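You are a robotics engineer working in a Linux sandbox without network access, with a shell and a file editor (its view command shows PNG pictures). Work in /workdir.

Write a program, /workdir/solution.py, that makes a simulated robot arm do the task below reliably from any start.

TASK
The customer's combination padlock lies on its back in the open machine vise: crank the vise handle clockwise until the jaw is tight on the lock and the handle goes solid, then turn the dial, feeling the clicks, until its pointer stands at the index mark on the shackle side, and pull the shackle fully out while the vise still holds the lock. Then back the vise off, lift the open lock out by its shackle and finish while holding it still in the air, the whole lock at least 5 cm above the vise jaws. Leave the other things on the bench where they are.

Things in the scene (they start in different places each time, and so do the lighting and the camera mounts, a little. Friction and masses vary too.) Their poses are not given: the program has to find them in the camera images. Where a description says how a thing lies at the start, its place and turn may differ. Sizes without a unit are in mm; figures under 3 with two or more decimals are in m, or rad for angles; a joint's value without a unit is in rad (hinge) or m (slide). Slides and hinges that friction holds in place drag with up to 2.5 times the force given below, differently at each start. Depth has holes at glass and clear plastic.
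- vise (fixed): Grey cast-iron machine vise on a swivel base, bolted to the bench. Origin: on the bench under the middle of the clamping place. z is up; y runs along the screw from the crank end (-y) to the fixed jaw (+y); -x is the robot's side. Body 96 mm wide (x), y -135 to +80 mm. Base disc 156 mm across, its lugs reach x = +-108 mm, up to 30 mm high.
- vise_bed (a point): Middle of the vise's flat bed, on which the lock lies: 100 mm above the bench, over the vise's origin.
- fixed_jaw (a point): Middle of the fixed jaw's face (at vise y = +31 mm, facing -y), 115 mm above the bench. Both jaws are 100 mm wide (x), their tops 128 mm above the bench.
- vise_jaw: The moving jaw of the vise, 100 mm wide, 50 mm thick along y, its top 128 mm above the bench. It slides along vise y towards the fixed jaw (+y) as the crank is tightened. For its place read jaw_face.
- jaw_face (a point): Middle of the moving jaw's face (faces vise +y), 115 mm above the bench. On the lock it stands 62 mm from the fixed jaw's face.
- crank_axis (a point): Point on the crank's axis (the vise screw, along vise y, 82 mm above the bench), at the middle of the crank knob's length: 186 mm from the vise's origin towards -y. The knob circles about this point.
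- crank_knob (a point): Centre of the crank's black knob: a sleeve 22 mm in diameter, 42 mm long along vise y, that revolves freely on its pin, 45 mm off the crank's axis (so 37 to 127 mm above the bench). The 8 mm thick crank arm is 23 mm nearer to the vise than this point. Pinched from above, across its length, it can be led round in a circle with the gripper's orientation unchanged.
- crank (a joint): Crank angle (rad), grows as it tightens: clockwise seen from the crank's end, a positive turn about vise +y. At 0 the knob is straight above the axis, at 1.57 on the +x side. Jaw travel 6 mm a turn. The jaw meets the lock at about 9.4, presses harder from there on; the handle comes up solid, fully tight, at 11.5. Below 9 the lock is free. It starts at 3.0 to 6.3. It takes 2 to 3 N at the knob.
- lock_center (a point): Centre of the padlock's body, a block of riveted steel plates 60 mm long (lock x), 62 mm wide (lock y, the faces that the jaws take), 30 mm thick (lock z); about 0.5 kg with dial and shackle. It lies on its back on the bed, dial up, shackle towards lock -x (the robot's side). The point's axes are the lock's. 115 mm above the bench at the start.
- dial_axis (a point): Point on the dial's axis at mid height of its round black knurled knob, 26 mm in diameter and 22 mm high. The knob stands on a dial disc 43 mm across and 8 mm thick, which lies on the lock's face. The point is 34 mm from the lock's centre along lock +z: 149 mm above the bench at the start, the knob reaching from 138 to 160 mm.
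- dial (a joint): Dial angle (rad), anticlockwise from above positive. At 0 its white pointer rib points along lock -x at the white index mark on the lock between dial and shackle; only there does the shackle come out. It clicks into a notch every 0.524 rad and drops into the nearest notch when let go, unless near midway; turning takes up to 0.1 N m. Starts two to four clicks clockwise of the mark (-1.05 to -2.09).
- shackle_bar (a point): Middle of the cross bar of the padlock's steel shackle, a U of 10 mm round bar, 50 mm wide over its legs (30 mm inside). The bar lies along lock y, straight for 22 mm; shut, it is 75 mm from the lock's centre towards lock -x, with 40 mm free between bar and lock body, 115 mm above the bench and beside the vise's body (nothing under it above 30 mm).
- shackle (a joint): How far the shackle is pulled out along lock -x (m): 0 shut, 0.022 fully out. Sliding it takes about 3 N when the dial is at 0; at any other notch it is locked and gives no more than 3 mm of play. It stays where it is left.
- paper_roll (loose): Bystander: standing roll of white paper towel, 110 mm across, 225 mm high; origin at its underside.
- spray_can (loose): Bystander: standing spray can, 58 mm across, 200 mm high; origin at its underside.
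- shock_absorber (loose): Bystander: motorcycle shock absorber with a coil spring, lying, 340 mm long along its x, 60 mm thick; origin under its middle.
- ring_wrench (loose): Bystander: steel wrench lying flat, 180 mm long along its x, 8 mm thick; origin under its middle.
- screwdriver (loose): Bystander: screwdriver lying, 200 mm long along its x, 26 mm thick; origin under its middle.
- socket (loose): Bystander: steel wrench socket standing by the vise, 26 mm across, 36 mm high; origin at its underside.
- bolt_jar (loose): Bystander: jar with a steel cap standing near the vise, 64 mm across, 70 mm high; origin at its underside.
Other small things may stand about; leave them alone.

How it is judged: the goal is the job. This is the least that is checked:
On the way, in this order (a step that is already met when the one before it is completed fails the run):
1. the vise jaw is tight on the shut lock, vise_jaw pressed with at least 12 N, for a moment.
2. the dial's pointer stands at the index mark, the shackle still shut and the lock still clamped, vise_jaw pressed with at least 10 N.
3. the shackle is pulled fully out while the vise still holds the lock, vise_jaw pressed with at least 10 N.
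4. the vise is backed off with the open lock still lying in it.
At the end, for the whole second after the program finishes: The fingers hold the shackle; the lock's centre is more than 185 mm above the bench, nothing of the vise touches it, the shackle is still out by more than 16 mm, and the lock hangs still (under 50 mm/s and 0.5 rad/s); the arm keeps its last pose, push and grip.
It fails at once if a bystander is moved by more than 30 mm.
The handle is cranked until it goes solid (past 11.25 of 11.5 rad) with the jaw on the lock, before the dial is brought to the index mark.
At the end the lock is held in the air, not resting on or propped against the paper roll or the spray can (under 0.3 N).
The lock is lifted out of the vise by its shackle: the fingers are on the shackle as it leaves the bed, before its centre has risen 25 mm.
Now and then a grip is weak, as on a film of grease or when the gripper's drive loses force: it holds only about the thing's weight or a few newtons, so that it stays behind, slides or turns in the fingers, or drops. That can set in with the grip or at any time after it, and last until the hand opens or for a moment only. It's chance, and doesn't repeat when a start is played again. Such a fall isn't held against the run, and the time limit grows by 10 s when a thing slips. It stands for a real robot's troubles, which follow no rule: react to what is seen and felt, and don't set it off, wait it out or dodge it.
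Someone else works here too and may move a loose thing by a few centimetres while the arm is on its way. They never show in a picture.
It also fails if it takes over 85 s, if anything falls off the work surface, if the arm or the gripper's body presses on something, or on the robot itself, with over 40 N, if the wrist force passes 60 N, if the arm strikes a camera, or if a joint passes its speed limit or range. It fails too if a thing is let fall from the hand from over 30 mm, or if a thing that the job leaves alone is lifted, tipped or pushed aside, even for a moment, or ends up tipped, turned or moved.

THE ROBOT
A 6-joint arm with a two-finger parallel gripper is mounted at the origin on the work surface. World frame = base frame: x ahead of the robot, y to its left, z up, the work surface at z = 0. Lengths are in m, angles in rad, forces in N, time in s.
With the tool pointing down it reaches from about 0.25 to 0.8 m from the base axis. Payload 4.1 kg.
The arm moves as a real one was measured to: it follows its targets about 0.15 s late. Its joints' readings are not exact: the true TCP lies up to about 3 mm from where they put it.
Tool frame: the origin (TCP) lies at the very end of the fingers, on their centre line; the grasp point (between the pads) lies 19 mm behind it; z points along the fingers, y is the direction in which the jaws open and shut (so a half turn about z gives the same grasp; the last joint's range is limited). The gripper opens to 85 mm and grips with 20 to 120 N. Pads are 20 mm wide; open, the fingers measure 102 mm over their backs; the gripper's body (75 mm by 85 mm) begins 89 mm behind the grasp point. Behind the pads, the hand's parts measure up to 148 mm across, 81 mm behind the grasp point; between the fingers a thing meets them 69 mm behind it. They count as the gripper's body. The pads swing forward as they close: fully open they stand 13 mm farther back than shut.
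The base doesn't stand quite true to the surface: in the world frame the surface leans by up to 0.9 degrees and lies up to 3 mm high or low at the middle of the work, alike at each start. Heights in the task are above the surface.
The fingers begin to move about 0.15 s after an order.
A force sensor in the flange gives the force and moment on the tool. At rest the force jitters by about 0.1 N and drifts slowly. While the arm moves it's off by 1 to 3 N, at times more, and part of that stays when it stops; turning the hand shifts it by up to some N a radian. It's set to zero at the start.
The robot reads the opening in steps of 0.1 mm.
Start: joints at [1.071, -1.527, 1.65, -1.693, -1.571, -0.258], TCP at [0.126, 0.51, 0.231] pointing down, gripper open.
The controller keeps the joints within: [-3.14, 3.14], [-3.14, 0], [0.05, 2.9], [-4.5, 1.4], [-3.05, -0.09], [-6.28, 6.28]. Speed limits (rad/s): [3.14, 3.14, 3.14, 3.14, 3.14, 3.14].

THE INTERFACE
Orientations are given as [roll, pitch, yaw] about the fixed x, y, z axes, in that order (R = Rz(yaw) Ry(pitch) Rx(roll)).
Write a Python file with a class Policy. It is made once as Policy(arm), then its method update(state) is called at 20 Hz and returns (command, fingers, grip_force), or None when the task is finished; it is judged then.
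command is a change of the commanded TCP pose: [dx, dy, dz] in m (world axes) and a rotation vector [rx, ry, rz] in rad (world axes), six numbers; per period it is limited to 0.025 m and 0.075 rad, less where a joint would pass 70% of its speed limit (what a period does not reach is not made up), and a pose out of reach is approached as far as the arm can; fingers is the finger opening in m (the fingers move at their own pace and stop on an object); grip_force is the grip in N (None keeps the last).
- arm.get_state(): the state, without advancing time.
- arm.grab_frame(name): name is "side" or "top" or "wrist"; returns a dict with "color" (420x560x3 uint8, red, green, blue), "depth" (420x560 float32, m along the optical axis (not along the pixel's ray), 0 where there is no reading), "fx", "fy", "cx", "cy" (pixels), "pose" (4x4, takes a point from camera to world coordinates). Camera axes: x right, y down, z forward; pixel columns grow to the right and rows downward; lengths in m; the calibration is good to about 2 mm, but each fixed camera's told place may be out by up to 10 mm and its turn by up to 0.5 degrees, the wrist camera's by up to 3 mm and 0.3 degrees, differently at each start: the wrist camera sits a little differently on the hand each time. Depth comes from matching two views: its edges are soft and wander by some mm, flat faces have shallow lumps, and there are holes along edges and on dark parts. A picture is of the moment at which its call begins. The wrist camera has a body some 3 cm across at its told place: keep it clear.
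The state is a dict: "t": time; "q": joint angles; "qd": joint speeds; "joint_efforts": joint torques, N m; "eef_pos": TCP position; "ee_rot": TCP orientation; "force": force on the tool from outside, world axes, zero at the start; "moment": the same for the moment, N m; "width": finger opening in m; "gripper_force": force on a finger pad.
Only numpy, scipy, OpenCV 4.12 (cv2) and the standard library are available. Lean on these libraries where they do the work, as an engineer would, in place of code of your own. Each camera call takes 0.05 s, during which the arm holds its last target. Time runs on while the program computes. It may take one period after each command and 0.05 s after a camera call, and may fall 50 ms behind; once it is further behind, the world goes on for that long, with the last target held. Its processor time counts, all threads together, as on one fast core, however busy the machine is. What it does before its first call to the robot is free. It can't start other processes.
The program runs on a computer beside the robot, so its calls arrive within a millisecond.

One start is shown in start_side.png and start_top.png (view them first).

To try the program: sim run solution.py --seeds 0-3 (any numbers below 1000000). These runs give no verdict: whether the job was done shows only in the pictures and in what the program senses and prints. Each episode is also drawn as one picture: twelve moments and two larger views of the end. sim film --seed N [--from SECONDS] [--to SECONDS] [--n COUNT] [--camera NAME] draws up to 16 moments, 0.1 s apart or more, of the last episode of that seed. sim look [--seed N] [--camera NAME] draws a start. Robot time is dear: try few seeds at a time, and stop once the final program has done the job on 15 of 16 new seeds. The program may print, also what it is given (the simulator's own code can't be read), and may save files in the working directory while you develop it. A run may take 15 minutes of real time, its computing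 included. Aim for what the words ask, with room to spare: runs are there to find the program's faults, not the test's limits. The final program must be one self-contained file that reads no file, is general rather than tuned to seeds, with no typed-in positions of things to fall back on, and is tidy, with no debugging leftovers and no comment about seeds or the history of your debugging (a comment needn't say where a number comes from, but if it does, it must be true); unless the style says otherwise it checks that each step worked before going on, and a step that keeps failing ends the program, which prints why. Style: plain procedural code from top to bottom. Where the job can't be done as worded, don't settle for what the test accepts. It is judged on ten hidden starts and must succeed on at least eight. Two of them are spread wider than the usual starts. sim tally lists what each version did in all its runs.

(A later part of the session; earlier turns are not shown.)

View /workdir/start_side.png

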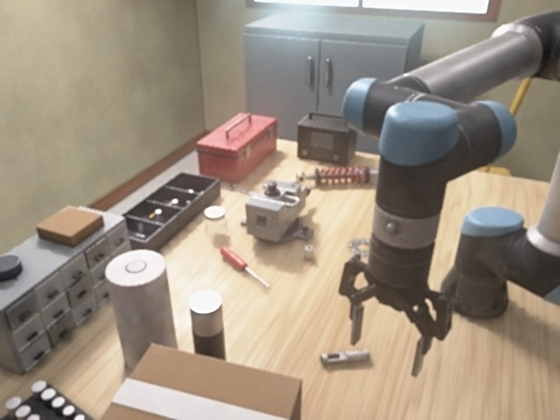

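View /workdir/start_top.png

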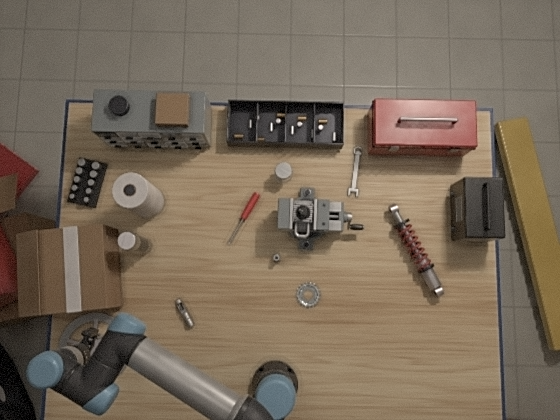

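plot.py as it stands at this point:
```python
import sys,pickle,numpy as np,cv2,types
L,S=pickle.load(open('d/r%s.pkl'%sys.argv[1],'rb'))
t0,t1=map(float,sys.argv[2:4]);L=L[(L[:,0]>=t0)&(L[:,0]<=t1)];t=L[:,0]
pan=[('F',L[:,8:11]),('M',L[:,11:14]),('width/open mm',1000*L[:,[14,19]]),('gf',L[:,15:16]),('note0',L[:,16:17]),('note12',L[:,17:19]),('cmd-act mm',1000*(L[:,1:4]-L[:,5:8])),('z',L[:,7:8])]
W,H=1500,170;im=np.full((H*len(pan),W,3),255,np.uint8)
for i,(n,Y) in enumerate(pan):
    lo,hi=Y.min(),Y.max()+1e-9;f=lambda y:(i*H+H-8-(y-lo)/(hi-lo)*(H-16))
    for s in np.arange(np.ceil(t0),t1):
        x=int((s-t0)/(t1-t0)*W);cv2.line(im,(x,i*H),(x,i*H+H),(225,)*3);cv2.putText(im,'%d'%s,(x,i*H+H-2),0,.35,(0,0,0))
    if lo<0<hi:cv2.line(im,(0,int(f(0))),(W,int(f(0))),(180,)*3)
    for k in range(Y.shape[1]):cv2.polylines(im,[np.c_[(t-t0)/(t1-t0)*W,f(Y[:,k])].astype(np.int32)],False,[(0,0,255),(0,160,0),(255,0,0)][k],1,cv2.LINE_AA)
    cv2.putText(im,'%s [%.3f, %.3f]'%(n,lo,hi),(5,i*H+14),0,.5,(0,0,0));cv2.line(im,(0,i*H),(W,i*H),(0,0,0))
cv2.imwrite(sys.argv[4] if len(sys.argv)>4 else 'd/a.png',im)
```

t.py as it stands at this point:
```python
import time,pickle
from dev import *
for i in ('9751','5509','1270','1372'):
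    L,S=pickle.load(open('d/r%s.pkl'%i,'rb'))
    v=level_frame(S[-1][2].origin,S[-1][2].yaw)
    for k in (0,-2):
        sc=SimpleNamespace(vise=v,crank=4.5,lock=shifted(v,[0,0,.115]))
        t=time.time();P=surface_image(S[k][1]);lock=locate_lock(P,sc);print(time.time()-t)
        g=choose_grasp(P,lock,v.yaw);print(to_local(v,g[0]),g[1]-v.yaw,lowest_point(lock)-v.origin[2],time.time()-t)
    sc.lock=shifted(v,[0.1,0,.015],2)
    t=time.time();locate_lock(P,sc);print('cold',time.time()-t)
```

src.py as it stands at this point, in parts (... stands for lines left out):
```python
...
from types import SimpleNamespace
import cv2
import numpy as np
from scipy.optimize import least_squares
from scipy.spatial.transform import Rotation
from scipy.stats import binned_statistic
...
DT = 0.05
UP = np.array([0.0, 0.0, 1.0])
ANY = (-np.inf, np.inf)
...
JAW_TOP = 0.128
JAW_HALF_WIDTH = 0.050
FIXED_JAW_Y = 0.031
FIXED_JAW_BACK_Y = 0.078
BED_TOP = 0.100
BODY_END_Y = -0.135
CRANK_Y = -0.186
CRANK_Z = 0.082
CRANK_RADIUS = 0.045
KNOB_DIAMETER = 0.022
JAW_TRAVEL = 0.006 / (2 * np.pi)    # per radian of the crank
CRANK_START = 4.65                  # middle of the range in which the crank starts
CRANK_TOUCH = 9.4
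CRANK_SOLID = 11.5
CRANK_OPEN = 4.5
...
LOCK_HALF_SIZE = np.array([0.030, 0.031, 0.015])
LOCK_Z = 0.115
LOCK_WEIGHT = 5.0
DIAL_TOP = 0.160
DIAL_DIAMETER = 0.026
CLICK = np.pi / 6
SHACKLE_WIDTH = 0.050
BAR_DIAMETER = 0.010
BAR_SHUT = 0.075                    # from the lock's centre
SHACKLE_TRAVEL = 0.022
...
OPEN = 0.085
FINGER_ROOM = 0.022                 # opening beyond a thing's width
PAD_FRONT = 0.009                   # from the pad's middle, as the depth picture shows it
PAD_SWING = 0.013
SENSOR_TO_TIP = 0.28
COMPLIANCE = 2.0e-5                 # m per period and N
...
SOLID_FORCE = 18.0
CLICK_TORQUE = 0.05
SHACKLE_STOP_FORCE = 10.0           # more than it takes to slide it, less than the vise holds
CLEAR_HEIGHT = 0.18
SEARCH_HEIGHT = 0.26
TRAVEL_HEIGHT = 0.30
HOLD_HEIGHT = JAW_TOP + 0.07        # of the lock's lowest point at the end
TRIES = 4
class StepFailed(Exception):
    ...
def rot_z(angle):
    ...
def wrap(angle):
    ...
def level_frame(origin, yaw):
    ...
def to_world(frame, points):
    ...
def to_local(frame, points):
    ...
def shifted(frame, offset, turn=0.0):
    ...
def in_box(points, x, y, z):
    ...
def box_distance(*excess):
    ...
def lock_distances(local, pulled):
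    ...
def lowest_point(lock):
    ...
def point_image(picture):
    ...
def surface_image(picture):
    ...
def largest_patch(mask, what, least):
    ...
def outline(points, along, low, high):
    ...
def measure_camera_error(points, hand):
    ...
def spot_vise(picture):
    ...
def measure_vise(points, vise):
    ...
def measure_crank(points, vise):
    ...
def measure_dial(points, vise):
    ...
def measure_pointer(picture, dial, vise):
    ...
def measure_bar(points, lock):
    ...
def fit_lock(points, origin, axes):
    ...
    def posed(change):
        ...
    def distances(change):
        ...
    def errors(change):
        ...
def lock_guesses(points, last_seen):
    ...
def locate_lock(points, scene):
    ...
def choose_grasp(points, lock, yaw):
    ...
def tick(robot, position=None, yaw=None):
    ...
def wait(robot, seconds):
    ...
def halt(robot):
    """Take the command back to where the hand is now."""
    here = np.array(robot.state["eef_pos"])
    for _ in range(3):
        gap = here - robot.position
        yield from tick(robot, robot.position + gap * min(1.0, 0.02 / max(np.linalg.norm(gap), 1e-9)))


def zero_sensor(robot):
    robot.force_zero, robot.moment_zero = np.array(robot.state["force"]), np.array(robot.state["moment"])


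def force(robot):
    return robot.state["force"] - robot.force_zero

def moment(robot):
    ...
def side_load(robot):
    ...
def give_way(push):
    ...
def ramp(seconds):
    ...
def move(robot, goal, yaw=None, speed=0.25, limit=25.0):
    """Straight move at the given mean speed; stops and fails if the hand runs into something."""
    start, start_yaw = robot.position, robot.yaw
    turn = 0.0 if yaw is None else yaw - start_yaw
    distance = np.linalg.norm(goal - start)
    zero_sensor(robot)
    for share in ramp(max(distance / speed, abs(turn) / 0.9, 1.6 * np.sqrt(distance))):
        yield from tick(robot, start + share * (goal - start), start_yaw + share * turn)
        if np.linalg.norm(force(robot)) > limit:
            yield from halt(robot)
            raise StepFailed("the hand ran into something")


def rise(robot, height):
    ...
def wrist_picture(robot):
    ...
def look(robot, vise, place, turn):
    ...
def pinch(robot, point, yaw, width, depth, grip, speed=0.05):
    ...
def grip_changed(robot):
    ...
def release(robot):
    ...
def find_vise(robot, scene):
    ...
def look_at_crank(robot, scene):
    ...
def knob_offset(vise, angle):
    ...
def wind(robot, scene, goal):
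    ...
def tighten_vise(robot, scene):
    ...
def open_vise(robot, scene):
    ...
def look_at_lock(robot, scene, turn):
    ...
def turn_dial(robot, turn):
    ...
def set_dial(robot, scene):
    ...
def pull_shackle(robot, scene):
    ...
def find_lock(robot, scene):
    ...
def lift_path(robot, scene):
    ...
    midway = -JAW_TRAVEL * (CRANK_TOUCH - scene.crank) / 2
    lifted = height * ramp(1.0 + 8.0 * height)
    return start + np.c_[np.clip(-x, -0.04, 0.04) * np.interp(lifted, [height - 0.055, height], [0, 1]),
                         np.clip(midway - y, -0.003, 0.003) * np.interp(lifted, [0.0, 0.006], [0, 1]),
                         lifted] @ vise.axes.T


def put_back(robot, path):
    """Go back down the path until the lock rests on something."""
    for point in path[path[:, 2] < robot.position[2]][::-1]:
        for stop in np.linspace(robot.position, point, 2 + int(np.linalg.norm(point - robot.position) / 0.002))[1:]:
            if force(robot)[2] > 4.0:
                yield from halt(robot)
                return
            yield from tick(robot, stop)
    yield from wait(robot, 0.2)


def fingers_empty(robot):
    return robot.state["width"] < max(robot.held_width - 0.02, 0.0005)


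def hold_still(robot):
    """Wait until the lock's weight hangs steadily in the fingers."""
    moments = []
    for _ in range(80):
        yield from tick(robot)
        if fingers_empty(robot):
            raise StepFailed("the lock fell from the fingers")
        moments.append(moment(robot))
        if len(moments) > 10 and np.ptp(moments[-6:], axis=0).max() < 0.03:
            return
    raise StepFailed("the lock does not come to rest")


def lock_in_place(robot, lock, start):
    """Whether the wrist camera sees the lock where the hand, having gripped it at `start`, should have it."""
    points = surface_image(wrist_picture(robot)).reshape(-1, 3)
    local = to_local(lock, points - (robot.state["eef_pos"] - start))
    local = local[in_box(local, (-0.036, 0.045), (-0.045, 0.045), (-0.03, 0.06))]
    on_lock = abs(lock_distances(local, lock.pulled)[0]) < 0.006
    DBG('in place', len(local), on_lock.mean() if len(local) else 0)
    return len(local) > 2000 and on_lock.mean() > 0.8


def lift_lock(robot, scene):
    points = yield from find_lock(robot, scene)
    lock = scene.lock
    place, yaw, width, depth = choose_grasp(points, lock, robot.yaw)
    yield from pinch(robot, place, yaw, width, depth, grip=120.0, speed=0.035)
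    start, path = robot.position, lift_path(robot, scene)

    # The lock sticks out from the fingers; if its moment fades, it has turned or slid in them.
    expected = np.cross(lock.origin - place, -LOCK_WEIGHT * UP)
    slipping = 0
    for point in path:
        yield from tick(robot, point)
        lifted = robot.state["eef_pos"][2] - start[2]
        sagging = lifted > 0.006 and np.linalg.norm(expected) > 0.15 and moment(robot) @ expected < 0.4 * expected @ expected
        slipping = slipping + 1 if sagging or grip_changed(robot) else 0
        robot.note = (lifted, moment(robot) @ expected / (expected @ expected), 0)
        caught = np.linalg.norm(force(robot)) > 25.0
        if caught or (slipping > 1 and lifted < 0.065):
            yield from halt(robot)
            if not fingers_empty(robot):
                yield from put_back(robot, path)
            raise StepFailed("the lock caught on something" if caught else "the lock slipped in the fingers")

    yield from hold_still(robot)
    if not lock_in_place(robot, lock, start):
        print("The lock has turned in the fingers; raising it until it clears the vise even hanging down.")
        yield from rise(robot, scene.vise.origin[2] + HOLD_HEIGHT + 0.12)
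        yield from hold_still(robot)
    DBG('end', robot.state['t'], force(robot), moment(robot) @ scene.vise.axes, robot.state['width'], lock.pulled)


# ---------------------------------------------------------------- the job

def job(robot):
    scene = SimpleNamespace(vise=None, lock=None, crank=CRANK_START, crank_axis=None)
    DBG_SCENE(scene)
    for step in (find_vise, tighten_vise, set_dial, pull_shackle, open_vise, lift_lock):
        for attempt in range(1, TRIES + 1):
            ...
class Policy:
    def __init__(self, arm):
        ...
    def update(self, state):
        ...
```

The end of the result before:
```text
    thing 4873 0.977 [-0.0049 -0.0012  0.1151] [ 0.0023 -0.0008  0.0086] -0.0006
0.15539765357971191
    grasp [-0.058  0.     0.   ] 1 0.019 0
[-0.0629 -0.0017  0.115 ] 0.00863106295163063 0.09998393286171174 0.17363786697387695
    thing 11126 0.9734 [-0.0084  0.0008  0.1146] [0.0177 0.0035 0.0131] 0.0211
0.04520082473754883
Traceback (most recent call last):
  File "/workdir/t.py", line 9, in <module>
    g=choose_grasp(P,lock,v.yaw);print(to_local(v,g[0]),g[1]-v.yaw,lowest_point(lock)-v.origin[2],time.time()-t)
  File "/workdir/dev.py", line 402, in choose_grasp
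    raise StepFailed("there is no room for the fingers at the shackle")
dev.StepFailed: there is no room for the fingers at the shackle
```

```bash
cd /workdir; sed -i 's/;lock=locate_lock(P,sc)/;P[P[...,2]>.195]=np.nan;lock=locate_lock(P,sc)/' t.py; python3 t.py
```

```text
    thing 4873 0.977 [-0.0049 -0.0012  0.1151] [ 0.0023 -0.0008  0.0086] -0.0006
0.2504255771636963
    grasp [-0.058  0.     0.   ] 1 0.019 0
[-0.0629 -0.0017  0.115 ] 0.00863106295163063 0.09998393286171174 0.26795363426208496
    thing 11126 0.9734 [-0.0084  0.0008  0.1146] [0.0177 0.0035 0.0131] 0.0211
0.048798561096191406
    grasp [-0.058  0.     0.   ] 1 0.019 0
[-0.0664  0.      0.1148] 0.012999380435538388 0.09891562174242176 0.0673685073852539
    thing 11126 0.9734 [-0.0091  0.0001  0.1146] [0.0211 0.0023 0.0048] 0.0205
cold 0.18830299377441406
    thing 5059 0.9905 [-0.     -0.0012  0.1151] [-0.0015  0.0062  0.0233] 0.0014
0.15296554565429688
    grasp [-0.0764  0.      0.    ] 0 0.019 0
[-0.0764 -0.003   0.1156] -1.5475067800692353 0.09988070816248186 0.21802902221679688
    thing 11390 0.9708 [-0.0021  0.001   0.1152] [ 0.0086  0.0064 -0.    ] 0.0222
0.0966043472290039
    grasp [-0.0619  0.      0.    ] 1 0.019 0
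[-0.064   0.001   0.1156] -6.457021810701846e-05 0.09977004260759437 0.11882472038269043
    thing 11390 0.9708 [-0.0023  0.0013  0.1152] [0.0074 0.0062 0.0059] 0.022
cold 0.09498476982116699
    thing 4847 0.9934 [-0.0097 -0.0024  0.115 ] [0.0112 0.0021 0.0101] -0.0002
0.15601754188537598
    grasp [-0.058  0.     0.   ] 1 0.019 0
[-0.0677 -0.003   0.1151] 0.010058306613413226 0.09960275917136732 0.17134737968444824
    thing 10971 0.9672 [-0.0106  0.      0.115 ] [0.0095 0.0045 0.0131] 0.0205
0.12197113037109375
    grasp [-0.058  0.     0.   ] 1 0.019 0
[-0.0686 -0.0007  0.1153] 0.013088726920993166 0.0995640215086101 0.1398463249206543
    thing 10971 0.9672 [-0.0104 -0.0002  0.115 ] [0.0107 0.0052 0.0109] 0.0204
cold 0.10990643501281738
    thing 5289 0.9936 [-0.0086 -0.0008  0.115 ] [ 0.0061  0.0147 -0.0233] -0.0019
0.05135536193847656
    grasp [-0.058  0.     0.   ] 1 0.019 0
[-0.0666  0.0006  0.1159] -0.023351473859158922 0.09941357058392311 0.06743764877319336
    thing 10626 0.9638 [-0.0076  0.0022  0.1151] [0.0166 0.0057 0.0278] 0.0193
0.04367804527282715
    grasp [-0.058  0.     0.   ] 1 0.019 0
[-0.0656  0.0006  0.1154] 0.027702616111392242 0.09937860104379045 0.06177639961242676
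    thing 10626 0.9638 [-0.0075  0.0023  0.1151] [0.0165 0.006  0.0279] 0.0202
cold 0.11442017555236816
```

```bash
cd /workdir; cat > fault.py <<'E'

_F={'on':False,'done':False,'z0':None,'t':0}
_FIN=FIN
def FIN(c,r):
    if c is not None and not _F['done']:
        if r.grip==120 and _F['z0'] is None: _F['z0']=r.position[2]
        if _F['z0'] is not None and r.state['eef_pos'][2]-_F['z0']>HH: _F['on']=True
        if _F['on']:
            _F['t']+=1
            if not r.holding or _F['t']>NN: _F['done']=True
            else: c=(c[0],WW,20.)
    return _FIN(c,r)
E
mk(){ (cat src.py dbg.py; echo "HH=$2;WW=$3;NN=$4"; cat fault.py) > $1; }
mk f1.py 0.02 0.0497 999; mk f2.py 0.07 0.0497 999
F='grep -v -E "knob|pointer|bar|lock [0-9]"'
sim run dev.py --seeds 5-6; sim run f1.py --seeds 7 | tail -22;  sim run f2.py --seeds 8 | tail -22
```

```text
seed 5: ran (54.22 s, 0.67 s of it while the program computed)
  peaks (forces smoothed over 0.04 s; joint_speed as a share of its limit): {'wrist_N': 20.42, 'joint_speed': 0.59}
  printed:
        spot 0.0283 [0.533 0.105 0.   ] -0.0873 0.0042
        cam [ 0.0028 -0.0004  0.    ]
        length 0.2105 50
        vise [0.5391 0.106  0.0006] -0.093
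        knob 799 0.0459 [-0.0016 -0.186   0.0815]
        crank 5.0667 3.0445
        gripped 8.1667 0.0207 0.0174 74.9767 [0.0001 0.0001 0.0004]
        wound 16.3167 True 11.5601
        knob 1378 0.0439 [-0.0018 -0.186   0.0815]
        crank 18.0667 11.5259
        lock 19.3167 [0.0027 0.0007 0.1155]
        pointer 59.0 181.0 293 25.8644 -1.9864
        bar -0.0763 0.0002
        gripped 22.1667 0.0244 0.022 52.3318 [-0.0001  0.0007  0.0005]
        clicks 2 2
        lock 25.3667 [0.0028 0.0004 0.1154]
        pointer 60.0 189.0 300 34.5109 -0.0219
        bar -0.0759 0.0006
        lock 25.8667 [0.0031 0.0001 0.1154]
        pointer 59.0 194.0 318 25.2943 0.0
        bar -0.0757 0.0005
        gripped 28.8167 0.0084 0.0064 42.9617 [-0.     -0.      0.0001]
        pulled 0.0238 0.0213 True
        lock 32.7167 [0.003  0.0003 0.1154]
        pointer 60.0 187.0 325 26.5552 0.003
        bar -0.0986 0.0002
        knob 1328 0.0441 [-0.0012 -0.186   0.0816]
        crank 33.7167 11.5206
        gripped 36.7667 0.0207 0.0173 77.1333 [ 0.     -0.0001  0.    ]
        wound 42.4167 False 4.525
        knob 1108 0.0451 [-0.0013 -0.186   0.0815]
        crank 44.2667 4.534
        thing 5704 0.9701 [0.0015 0.0023 0.1152] [ 0.0112 -0.0005  0.0491] 0.0211
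        grasp [-0.069  0.     0.   ] 1 0.019 0
        gripped 50.5167 0.0486 0.0436 126.0505 [-0.      0.      0.0008]
        in place 28989 1.0
        end 52.8667 [ 0.0404 -0.241  -7.1661] [-0.0431  0.3811  0.0102] 0.0436 0.0211
    Done after 52.9 s: the open lock is held above the vise.
    log id 0217
seed 6: ran (53.76 s, 0.86 s of it while the program computed)
  peaks (forces smoothed over 0.04 s; joint_speed as a share of its limit): {'wrist_N': 19.49, 'joint_speed': 0.58}
  printed:
        spot 0.0276 [0.545 0.111 0.   ] 0.0 0.0086
        cam [ 0.0007 -0.0009  0.    ]
        length 0.2091 54
        vise [0.5463 0.1124 0.0055] -0.0339
        knob 1508 0.0445 [-0.0007 -0.186   0.081 ]
        crank 5.025 5.5677
        gripped 7.975 0.0206 0.0169 76.021 [0.     0.0001 0.0003]
        wound 14.425 True 11.5588
        knob 1400 0.0451 [-0.0005 -0.186   0.081 ]
        crank 16.175 11.5188
        lock 17.5333 [0.0036 0.0004 0.1148]
        pointer 65.0 171.0 307 25.2633 -3.0071
        bar -0.0756 0.001
        gripped 20.9333 0.0241 0.0216 52.4889 [-0.0002  0.0007  0.0006]
        clicks 3 3
        lock 24.8333 [0.0046 0.     0.1147]
        pointer 77.0 199.0 315 25.6976 -0.0011
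        bar -0.0757 -0.0001
        lock 25.3333 [ 0.0051 -0.0002  0.1149]
        pointer 77.0 198.0 299 24.4153 -0.0103
        bar -0.0767 0.0003
        gripped 28.2833 0.0086 0.0063 39.2735 [-0.0001 -0.0001  0.0002]
        pulled 0.0228 0.0203 True
        lock 32.1333 [ 0.0049 -0.0001  0.1148]
        pointer 77.0 197.0 311 24.6181 0.0165
        bar -0.0982 0.0002
        knob 1354 0.0446 [-0.0008 -0.186   0.081 ]
        crank 33.1333 11.5225
        gripped 36.1833 0.0206 0.0168 76.9202 [ 0.     -0.0002  0.    ]
        wound 41.8333 False 4.5253
        knob 1195 0.0448 [-0.0005 -0.186   0.081 ]
        crank 43.6833 4.5453
        thing 5886 0.9516 [0.0025 0.0019 0.115 ] [ 0.0182 -0.0051  0.0121] 0.0207
        grasp [-0.0652  0.      0.    ] 1 0.019 0
        gripped 50.0 0.0485 0.043 125.9737 [-0.0001  0.      0.0009]
        in place 32004 1.0
        end 52.35 [ 0.2126 -0.0456 -6.2416] [ 0.0241  0.2898 -0.0068] 0.043 0.0207
    Done after 52.4 s: the open lock is held above the vise.
    log id 7669
seed 5 drawn, picture: /workdir/pics/film_15_5.png
seed 6 drawn, picture: /workdir/pics/film_15_6.png
2 run
        lock 31.725 [-0.0045 -0.0004  0.1158]
        pointer 72.0 199.0 325 26.4764 0.0083
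        bar -0.0977 0.0008
        knob 1421 0.0448 [-0.0019 -0.186   0.0814]
        crank 32.725 11.5183
        gripped 35.775 0.0206 0.0172 77.0926 [ 0. -0. -0.]
        wound 41.425 False 4.5256
        knob 1203 0.0447 [-0.0025 -0.186   0.0814]
        crank 43.275 4.5313
        thing 5921 0.9872 [-0.0055  0.0013  0.1154] [0.0087 0.0046 0.0063] 0.0223
        grasp [-0.0619  0.      0.    ] 1 0.019 0
        gripped 49.525 0.0486 0.0434 125.5264 [-0.      0.      0.0009]
    52.3 s, lift_lock, try 1: the lock slipped in the fingers
        thing 5759 0.9671 [-0.017  -0.0002  0.1155] [ 0.0083 -0.0006  0.0087] 0.013
        grasp [-0.058  0.     0.   ] 1 0.019 0
        gripped 57.775 0.0486 0.0434 125.1974 [-0.0001  0.      0.0009]
        in place 31366 1.0
        end 60.125 [-0.3182 -0.639  -7.2211] [-0.      0.3456  0.0043] 0.0434 0.013
    Done after 60.1 s: the open lock is held above the vise.
    log id 7065
seed 7 drawn, picture: /workdir/pics/film_16_7.png
1 run
        bar -0.0754 0.0009
        gripped 29.4583 0.0083 0.0062 42.5192 [-0.      0.0001  0.0002]
        pulled 0.0238 0.0216 True
        lock 33.3583 [0.0046 0.0001 0.115 ]
        pointer 64.0 168.0 294 29.5718 -0.0296
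        bar -0.0975 0.0014
        knob 1286 0.0443 [-0.0014 -0.186   0.081 ]
        crank 34.3583 11.5127
        gripped 37.4083 0.0206 0.0172 76.8428 [0.     0.0001 0.0001]
        wound 43.0583 False 4.5244
        knob 1107 0.0454 [-0.0009 -0.186   0.0809]
        crank 44.9083 4.5296
        thing 5669 0.946 [0.0036 0.001  0.1151] [ 0.0143 -0.0072  0.028 ] 0.022
        grasp [-0.0695  0.      0.    ] 1 0.019 1
        gripped 51.55 0.0486 0.0432 126.3739 [-0.0001  0.      0.0008]
        in place 0 0
    The lock has turned in the fingers; raising it until it clears the vise even hanging down.
        end 55.1 [-0.1132 -0.492   3.4258] [-0.0341  0.0127 -0.0001] 0.0496 0.022
    Done after 55.1 s: the open lock is held above the vise.
    log id 3052
seed 8 drawn, picture: /workdir/pics/film_17_8.png
1 run
```

```bash
cd /workdir; sim film --seed 7 --from 49.8 --to 52.8 --n 16 --camera wrist; sim film --seed 8 --from 52.4 --to 53.9 --n 16 --camera wrist; python3 plot.py 7065 49 53 d/a.png
```

```text
picture: /workdir/pics/part_0_7.png
picture: /workdir/pics/part_1_8.png
```

View /workdir/pics/part_0_7.png

View /workdir/pics/part_1_8.png

View /workdir/d/a.png

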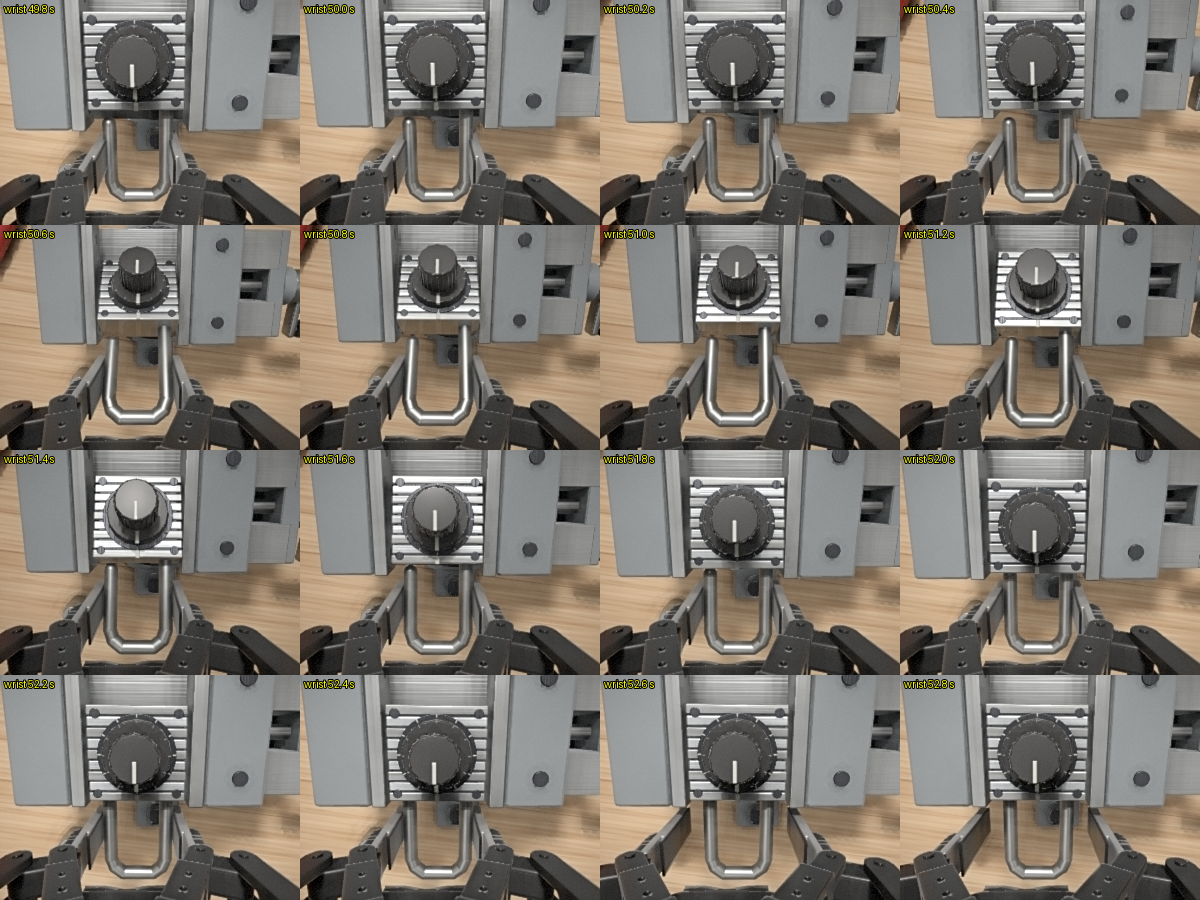

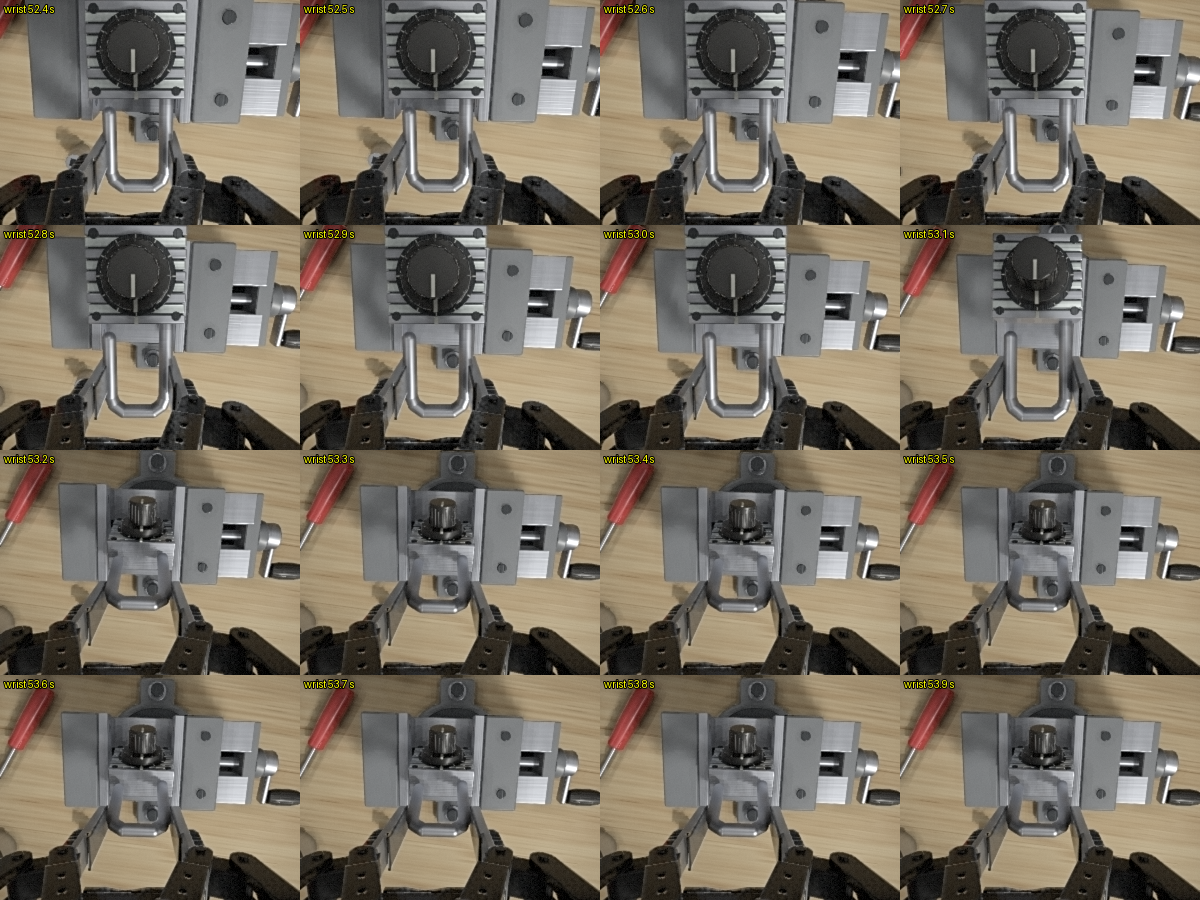

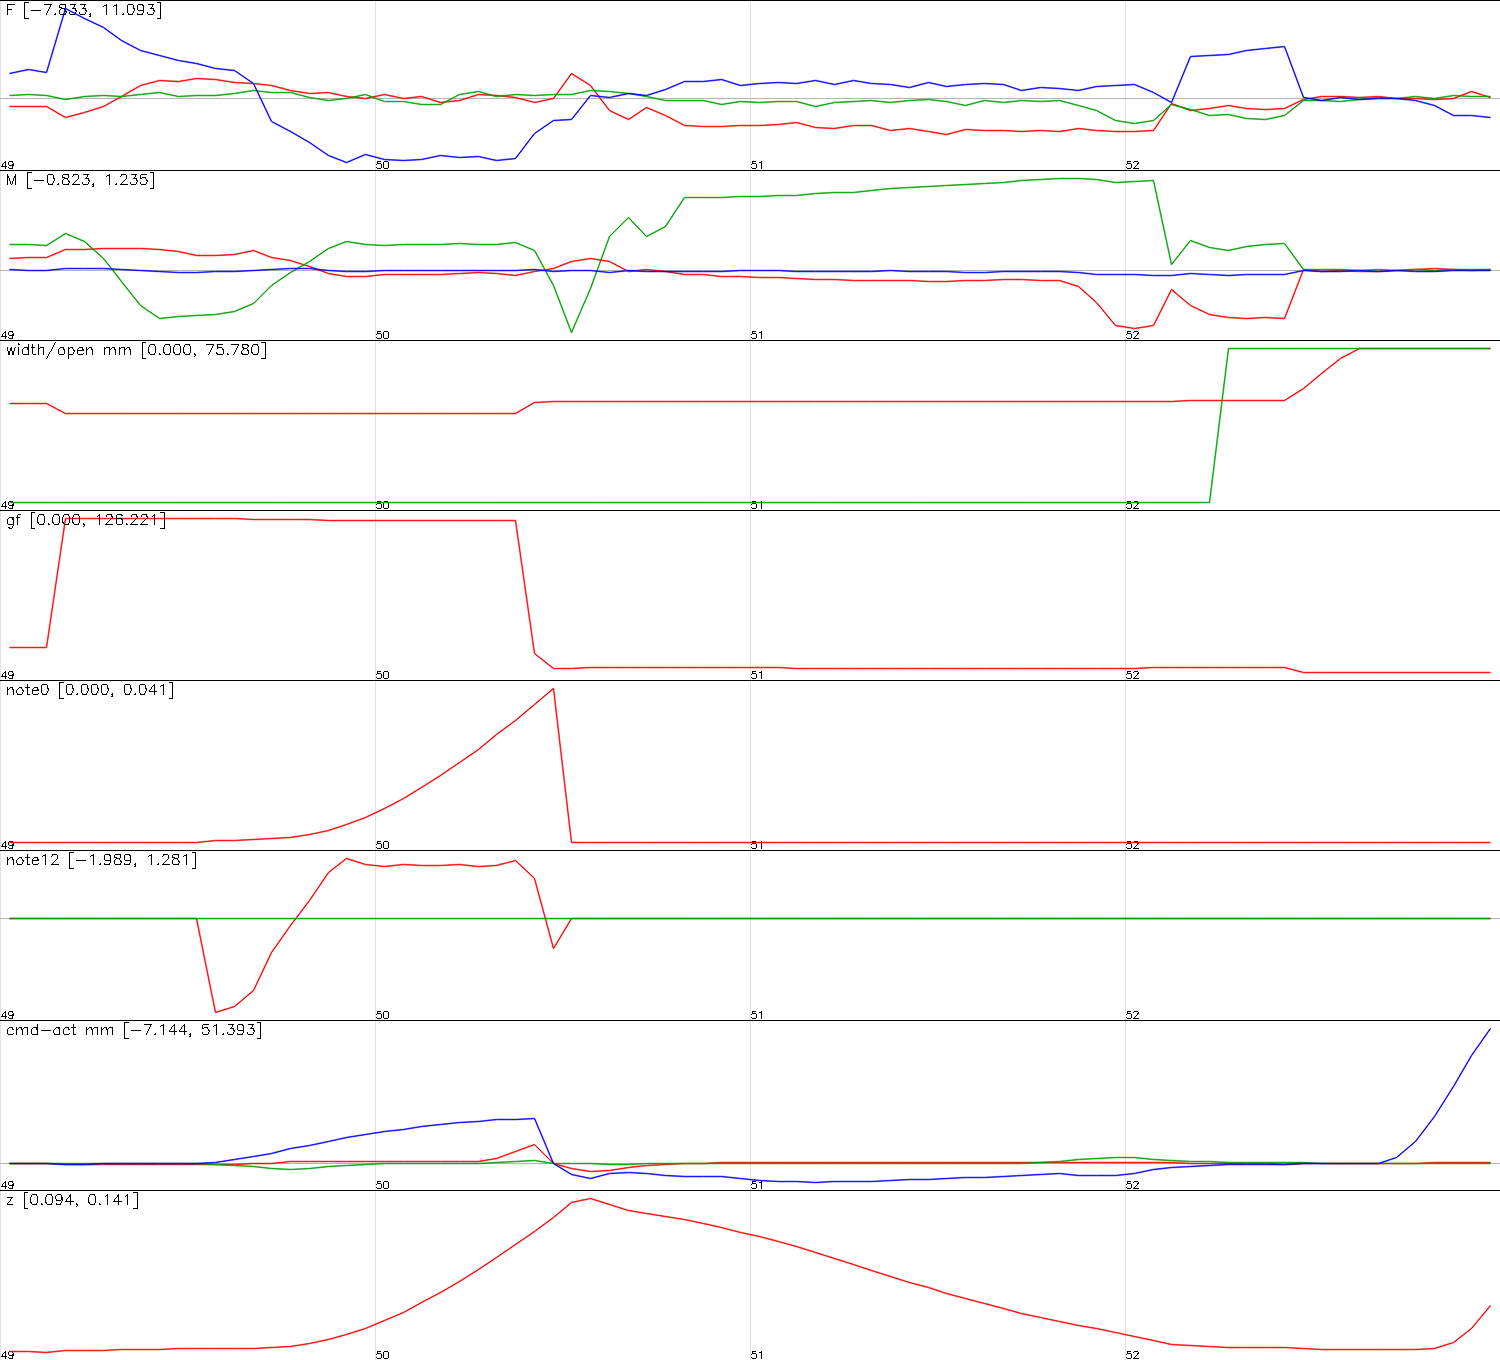

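```bash
cd /workdir; python3 - <<'E'
s=open('src.py').read()
s=s.replace('''    zero_sensor(robot)
    for share in ramp(max(distance''','''    at_rest = force(robot)
    for share in ramp(max(distance''').replace("if np.linalg.norm(force(robot)) > limit:","if np.linalg.norm(force(robot) - at_rest) > limit:")
a=s.index("def put_back");b=s.index("def lock_in_place")
s=s[:a]+'''def fingers_empty(robot):
    return robot.state["width"] < max(robot.held_width - 0.02, 0.0005)


def hangs_free(robot):
    """Whether the lock's whole weight is on the fingers, with nothing pushing on it from the side."""
    return (not fingers_empty(robot) and force(robot)[2] < -0.6 * LOCK_WEIGHT
            and np.linalg.norm(side_load(robot)) < 2.5)


def settle(robot):
    """Wait until the load on the hand is steady; False if it stays restless."""
    moments = []
    for _ in range(60):
        yield from tick(robot)
        moments.append(moment(robot))
        if len(moments) > 8 and np.ptp(moments[-5:], axis=0).max() < 0.03:
            return True
    return False


def set_down(robot, lowest):
    """Lower the lock just until something carries it: pressing on would push the shackle in."""
    while hangs_free(robot) and robot.position[2] > lowest:
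        yield from tick(robot, robot.position - 0.0015 * UP)
    yield from halt(robot)


def draw_out_again(robot, lock):
    """Pull the gripped shackle back out, pressing the lock down so that friction holds its body."""
    outward = -lock.axes[:, 0]
    for _ in range(15):
        yield from tick(robot, robot.position + give_way(force(robot) - 16.0 * UP))
    for _ in range(round((SHACKLE_TRAVEL - lock.pulled + 0.003) / 0.0005)):
        yield from tick(robot, robot.position + 0.0005 * outward + give_way((force(robot)[2] - 16.0) * UP))
    yield from wait(robot, 0.2)


'''+s[b:]
a=s.index("def lift_lock");b=s.index("# ---------------------------------------------------------------- the job")
s=s[:a]+'''def carry_up(robot, scene, place):
    """Lift the gripped lock, stopping at once if it catches or slips. True if it came up smoothly."""
    start = robot.position
    # The lock sticks out from the fingers; if its moment fades, it has turned or slid in them.
    expected = np.cross(scene.lock.origin - place, -LOCK_WEIGHT * UP)
    sticks_out = np.linalg.norm(expected) > 0.15
    slipping = 0
    for point in lift_path(robot, scene):
        yield from tick(robot, point)
        airborne = robot.state["eef_pos"][2] - start[2] > 0.006
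        sagging = airborne and sticks_out and moment(robot) @ expected < 0.4 * expected @ expected
        slipping = slipping + 1 if sagging or grip_changed(robot) else 0
        robot.note = (airborne, moment(robot) @ expected / (expected @ expected), 0)
        if slipping > 1 or np.linalg.norm(force(robot)) > 25.0:
            yield from halt(robot)
            return False
    return True


def lift_lock(robot, scene):
    points = yield from find_lock(robot, scene)
    lock = scene.lock
    place, yaw, width, depth = choose_grasp(points, lock, robot.yaw)
    yield from pinch(robot, place, yaw, width, depth, grip=120.0, speed=0.035)
    if lock.pulled < SHACKLE_TRAVEL - 0.005 and abs(lock.axes[2, 0]) < 0.3:
        yield from draw_out_again(robot, lock)
        raise StepFailed("the shackle had slid in and was drawn out again")

    start = robot.position
    smooth = yield from carry_up(robot, scene, place)
    steady = yield from settle(robot)
    if smooth and steady and not grip_changed(robot) and lock_in_place(robot, lock, start):
        DBG('end', robot.state['t'], force(robot), moment(robot) @ scene.vise.axes, robot.state['width'], lock.pulled)
        return
    DBG('slip', robot.state['t'], smooth, steady, force(robot), side_load(robot), robot.state['width'], robot.state['gripper_force'], robot.position - start)
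    if hangs_free(robot) and robot.state["gripper_force"] > robot.grip / 2 and robot.position[2] > start[2] + 0.04:
        print("The lock has turned in the fingers; raising it until it clears the vise even hanging down.")
        yield from rise(robot, scene.vise.origin[2] + HOLD_HEIGHT + 0.11)
        if (yield from settle(robot)) and hangs_free(robot):
            DBG('end', robot.state['t'], force(robot), moment(robot) @ scene.vise.axes, robot.state['width'], lock.pulled)
            return
    yield from set_down(robot, start[2])
    raise StepFailed("the lock slipped in the fingers or caught on something")


'''+s[b:]
s=s.replace("TRIES = 4","TRIES = 5")
open('src.py','w').write(s)
E
cat src.py dbg.py > dev.py
mk(){ (cat src.py dbg.py; echo "HH=$2;WW=$3;NN=$4"; cat fault.py) > $1; }
mk f1.py 0.025 0.0497 999; mk f2.py 0.07 0.0497 999; mk f3.py 0.065 0.0499 2
for a in "f1 9" "f2 10" "f3 11"; do set -- $a; sim run $1.py --seeds $2 > d/$1.txt; head -2 d/$1.txt; grep -E " s, |RESYNC" d/$1.txt; echo ...; sed -n '/thing/,$p' d/$1.txt; done
```

```text
seed 9: ran (62.3 s, 0.65 s of it while the program computed)
  peaks (forces smoothed over 0.04 s; joint_speed as a share of its limit): {'wrist_N': 20.5, 'joint_speed': 0.51}
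seed 9: ran (62.3 s, 0.65 s of it while the program computed)
    53.2 s, lift_lock, try 1: the lock slipped in the fingers or caught on something
...
        thing 5794 0.9705 [0.0028 0.0012 0.1149] [ 0.0168 -0.0088  0.0353] 0.0218
        grasp [-0.0656  0.      0.    ] 1 0.019 0
        gripped 51.4583 0.0486 0.0431 125.882 [-0.      0.0001  0.0008]
        slip 53.0583 False True [-0.7286 -0.2094 -1.4207] [-0.7661 -0.4193  0.    ] 0.0496 2.9953 [ 0.0029 -0.0013  0.0455]
    53.2 s, lift_lock, try 1: the lock slipped in the fingers or caught on something
        thing 5781 0.9902 [-0.0029 -0.0012  0.1149] [ 0.0106 -0.0042  0.0471] 0.0205
        grasp [-0.0616  0.      0.    ] 1 0.019 0
        gripped 58.6417 0.0486 0.0431 125.5751 [-0.      0.0001  0.0009]
        in place 31072 1.0
        end 60.8917 [-0.3466  0.2358 -6.7731] [0.0051 0.258  0.0042] 0.0431 0.0205
    Done after 60.9 s: the open lock is held above the vise.
    log id 7358
seed 9 drawn, picture: /workdir/pics/film_18_9.png
1 run
seed 10: ran (78.62 s, 3.22 s of it while the program computed)
  peaks (forces smoothed over 0.04 s; joint_speed as a share of its limit): {'wrist_N': 20.12, 'joint_speed': 0.57}
seed 10: ran (78.62 s, 3.22 s of it while the program computed)
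    52.3 s, lift_lock, try 1: the lock slipped in the fingers or caught on something
    57.5 s, lift_lock, try 2: the fingers did not close on the thing
    63.8 s, lift_lock, try 3: the fingers did not close on the thing
    70.2 s, lift_lock, try 4: the fingers did not close on the thing
    76.9 s, lift_lock, try 5: the fingers did not close on the thing
...
        thing 5672 0.9652 [-0.0024  0.0022  0.1153] [ 0.0228 -0.0017  0.0308] 0.0204
        grasp [-0.0616  0.      0.    ] 1 0.019 0
        gripped 49.9667 0.0486 0.0435 125.5763 [-0.      0.0001  0.0009]
        slip 52.1167 False True [-2.7295  0.7569  4.3778] [-2.912   0.7967  0.    ] 0.0496 3.0269 [ 0.0249 -0.0082  0.0865]
    52.3 s, lift_lock, try 1: the lock slipped in the fingers or caught on something
        thing 2050 0.8363 [ 0.0599  0.1728 -0.0036] [ 1.7523  0.0749 -0.3448] 0.022
        grasp [-0.058  0.02   0.   ] 2 0.009 0
    57.5 s, lift_lock, try 2: the fingers did not close on the thing
        thing 2178 0.8205 [ 0.0621  0.1742 -0.0032] [ 1.812   0.0724 -0.2551] 0.0139
        grasp [-0.058  0.02   0.   ] 2 0.009 3
    63.8 s, lift_lock, try 3: the fingers did not close on the thing
        thing 2297 0.7416 [ 0.0605  0.1754 -0.0033] [ 1.8103  0.0717 -0.1767] 0.0318
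        grasp [-0.058  0.02   0.   ] 2 0.009 0
    70.2 s, lift_lock, try 4: the fingers did not close on the thing
        thing 2401 0.7375 [ 0.0605  0.1768 -0.003 ] [ 1.8174  0.0521 -0.1334] 0.0593
        grasp [-0.058  0.02   0.   ] 2 0.009 0
    76.9 s, lift_lock, try 5: the fingers did not close on the thing
    Giving up: lift_lock keeps failing.
    log id 4966
seed 10 drawn, picture: /workdir/pics/film_19_10.png
1 run
seed 11: ran (54.68 s, 0.63 s of it while the program computed)
  peaks (forces smoothed over 0.04 s; joint_speed as a share of its limit): {'wrist_N': 21.02, 'joint_speed': 0.63}
seed 11: ran (54.68 s, 0.63 s of it while the program computed)
...
        thing 5845 0.9675 [0.0023 0.0014 0.1153] [0.0025 0.001  0.0223] 0.0233
        grasp [-0.0702  0.      0.    ] 1 0.019 0
        gripped 50.2333 0.0486 0.0436 126.3459 [-0.0001 -0.      0.0008]
        slip 52.3333 False True [ 0.11   -0.1196 -5.8484] [-1.0496  0.3361  0.    ] 0.0435 125.5255 [ 0.0227 -0.0091  0.0833]
    The lock has turned in the fingers; raising it until it clears the vise even hanging down.
        end 53.3833 [-0.1285 -0.3157 -6.4881] [ 0.0118  0.3217 -0.0167] 0.0435 0.0233
    Done after 53.4 s: the open lock is held above the vise.
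    log id 6331
seed 11 drawn, picture: /workdir/pics/film_20_11.png
1 run
```

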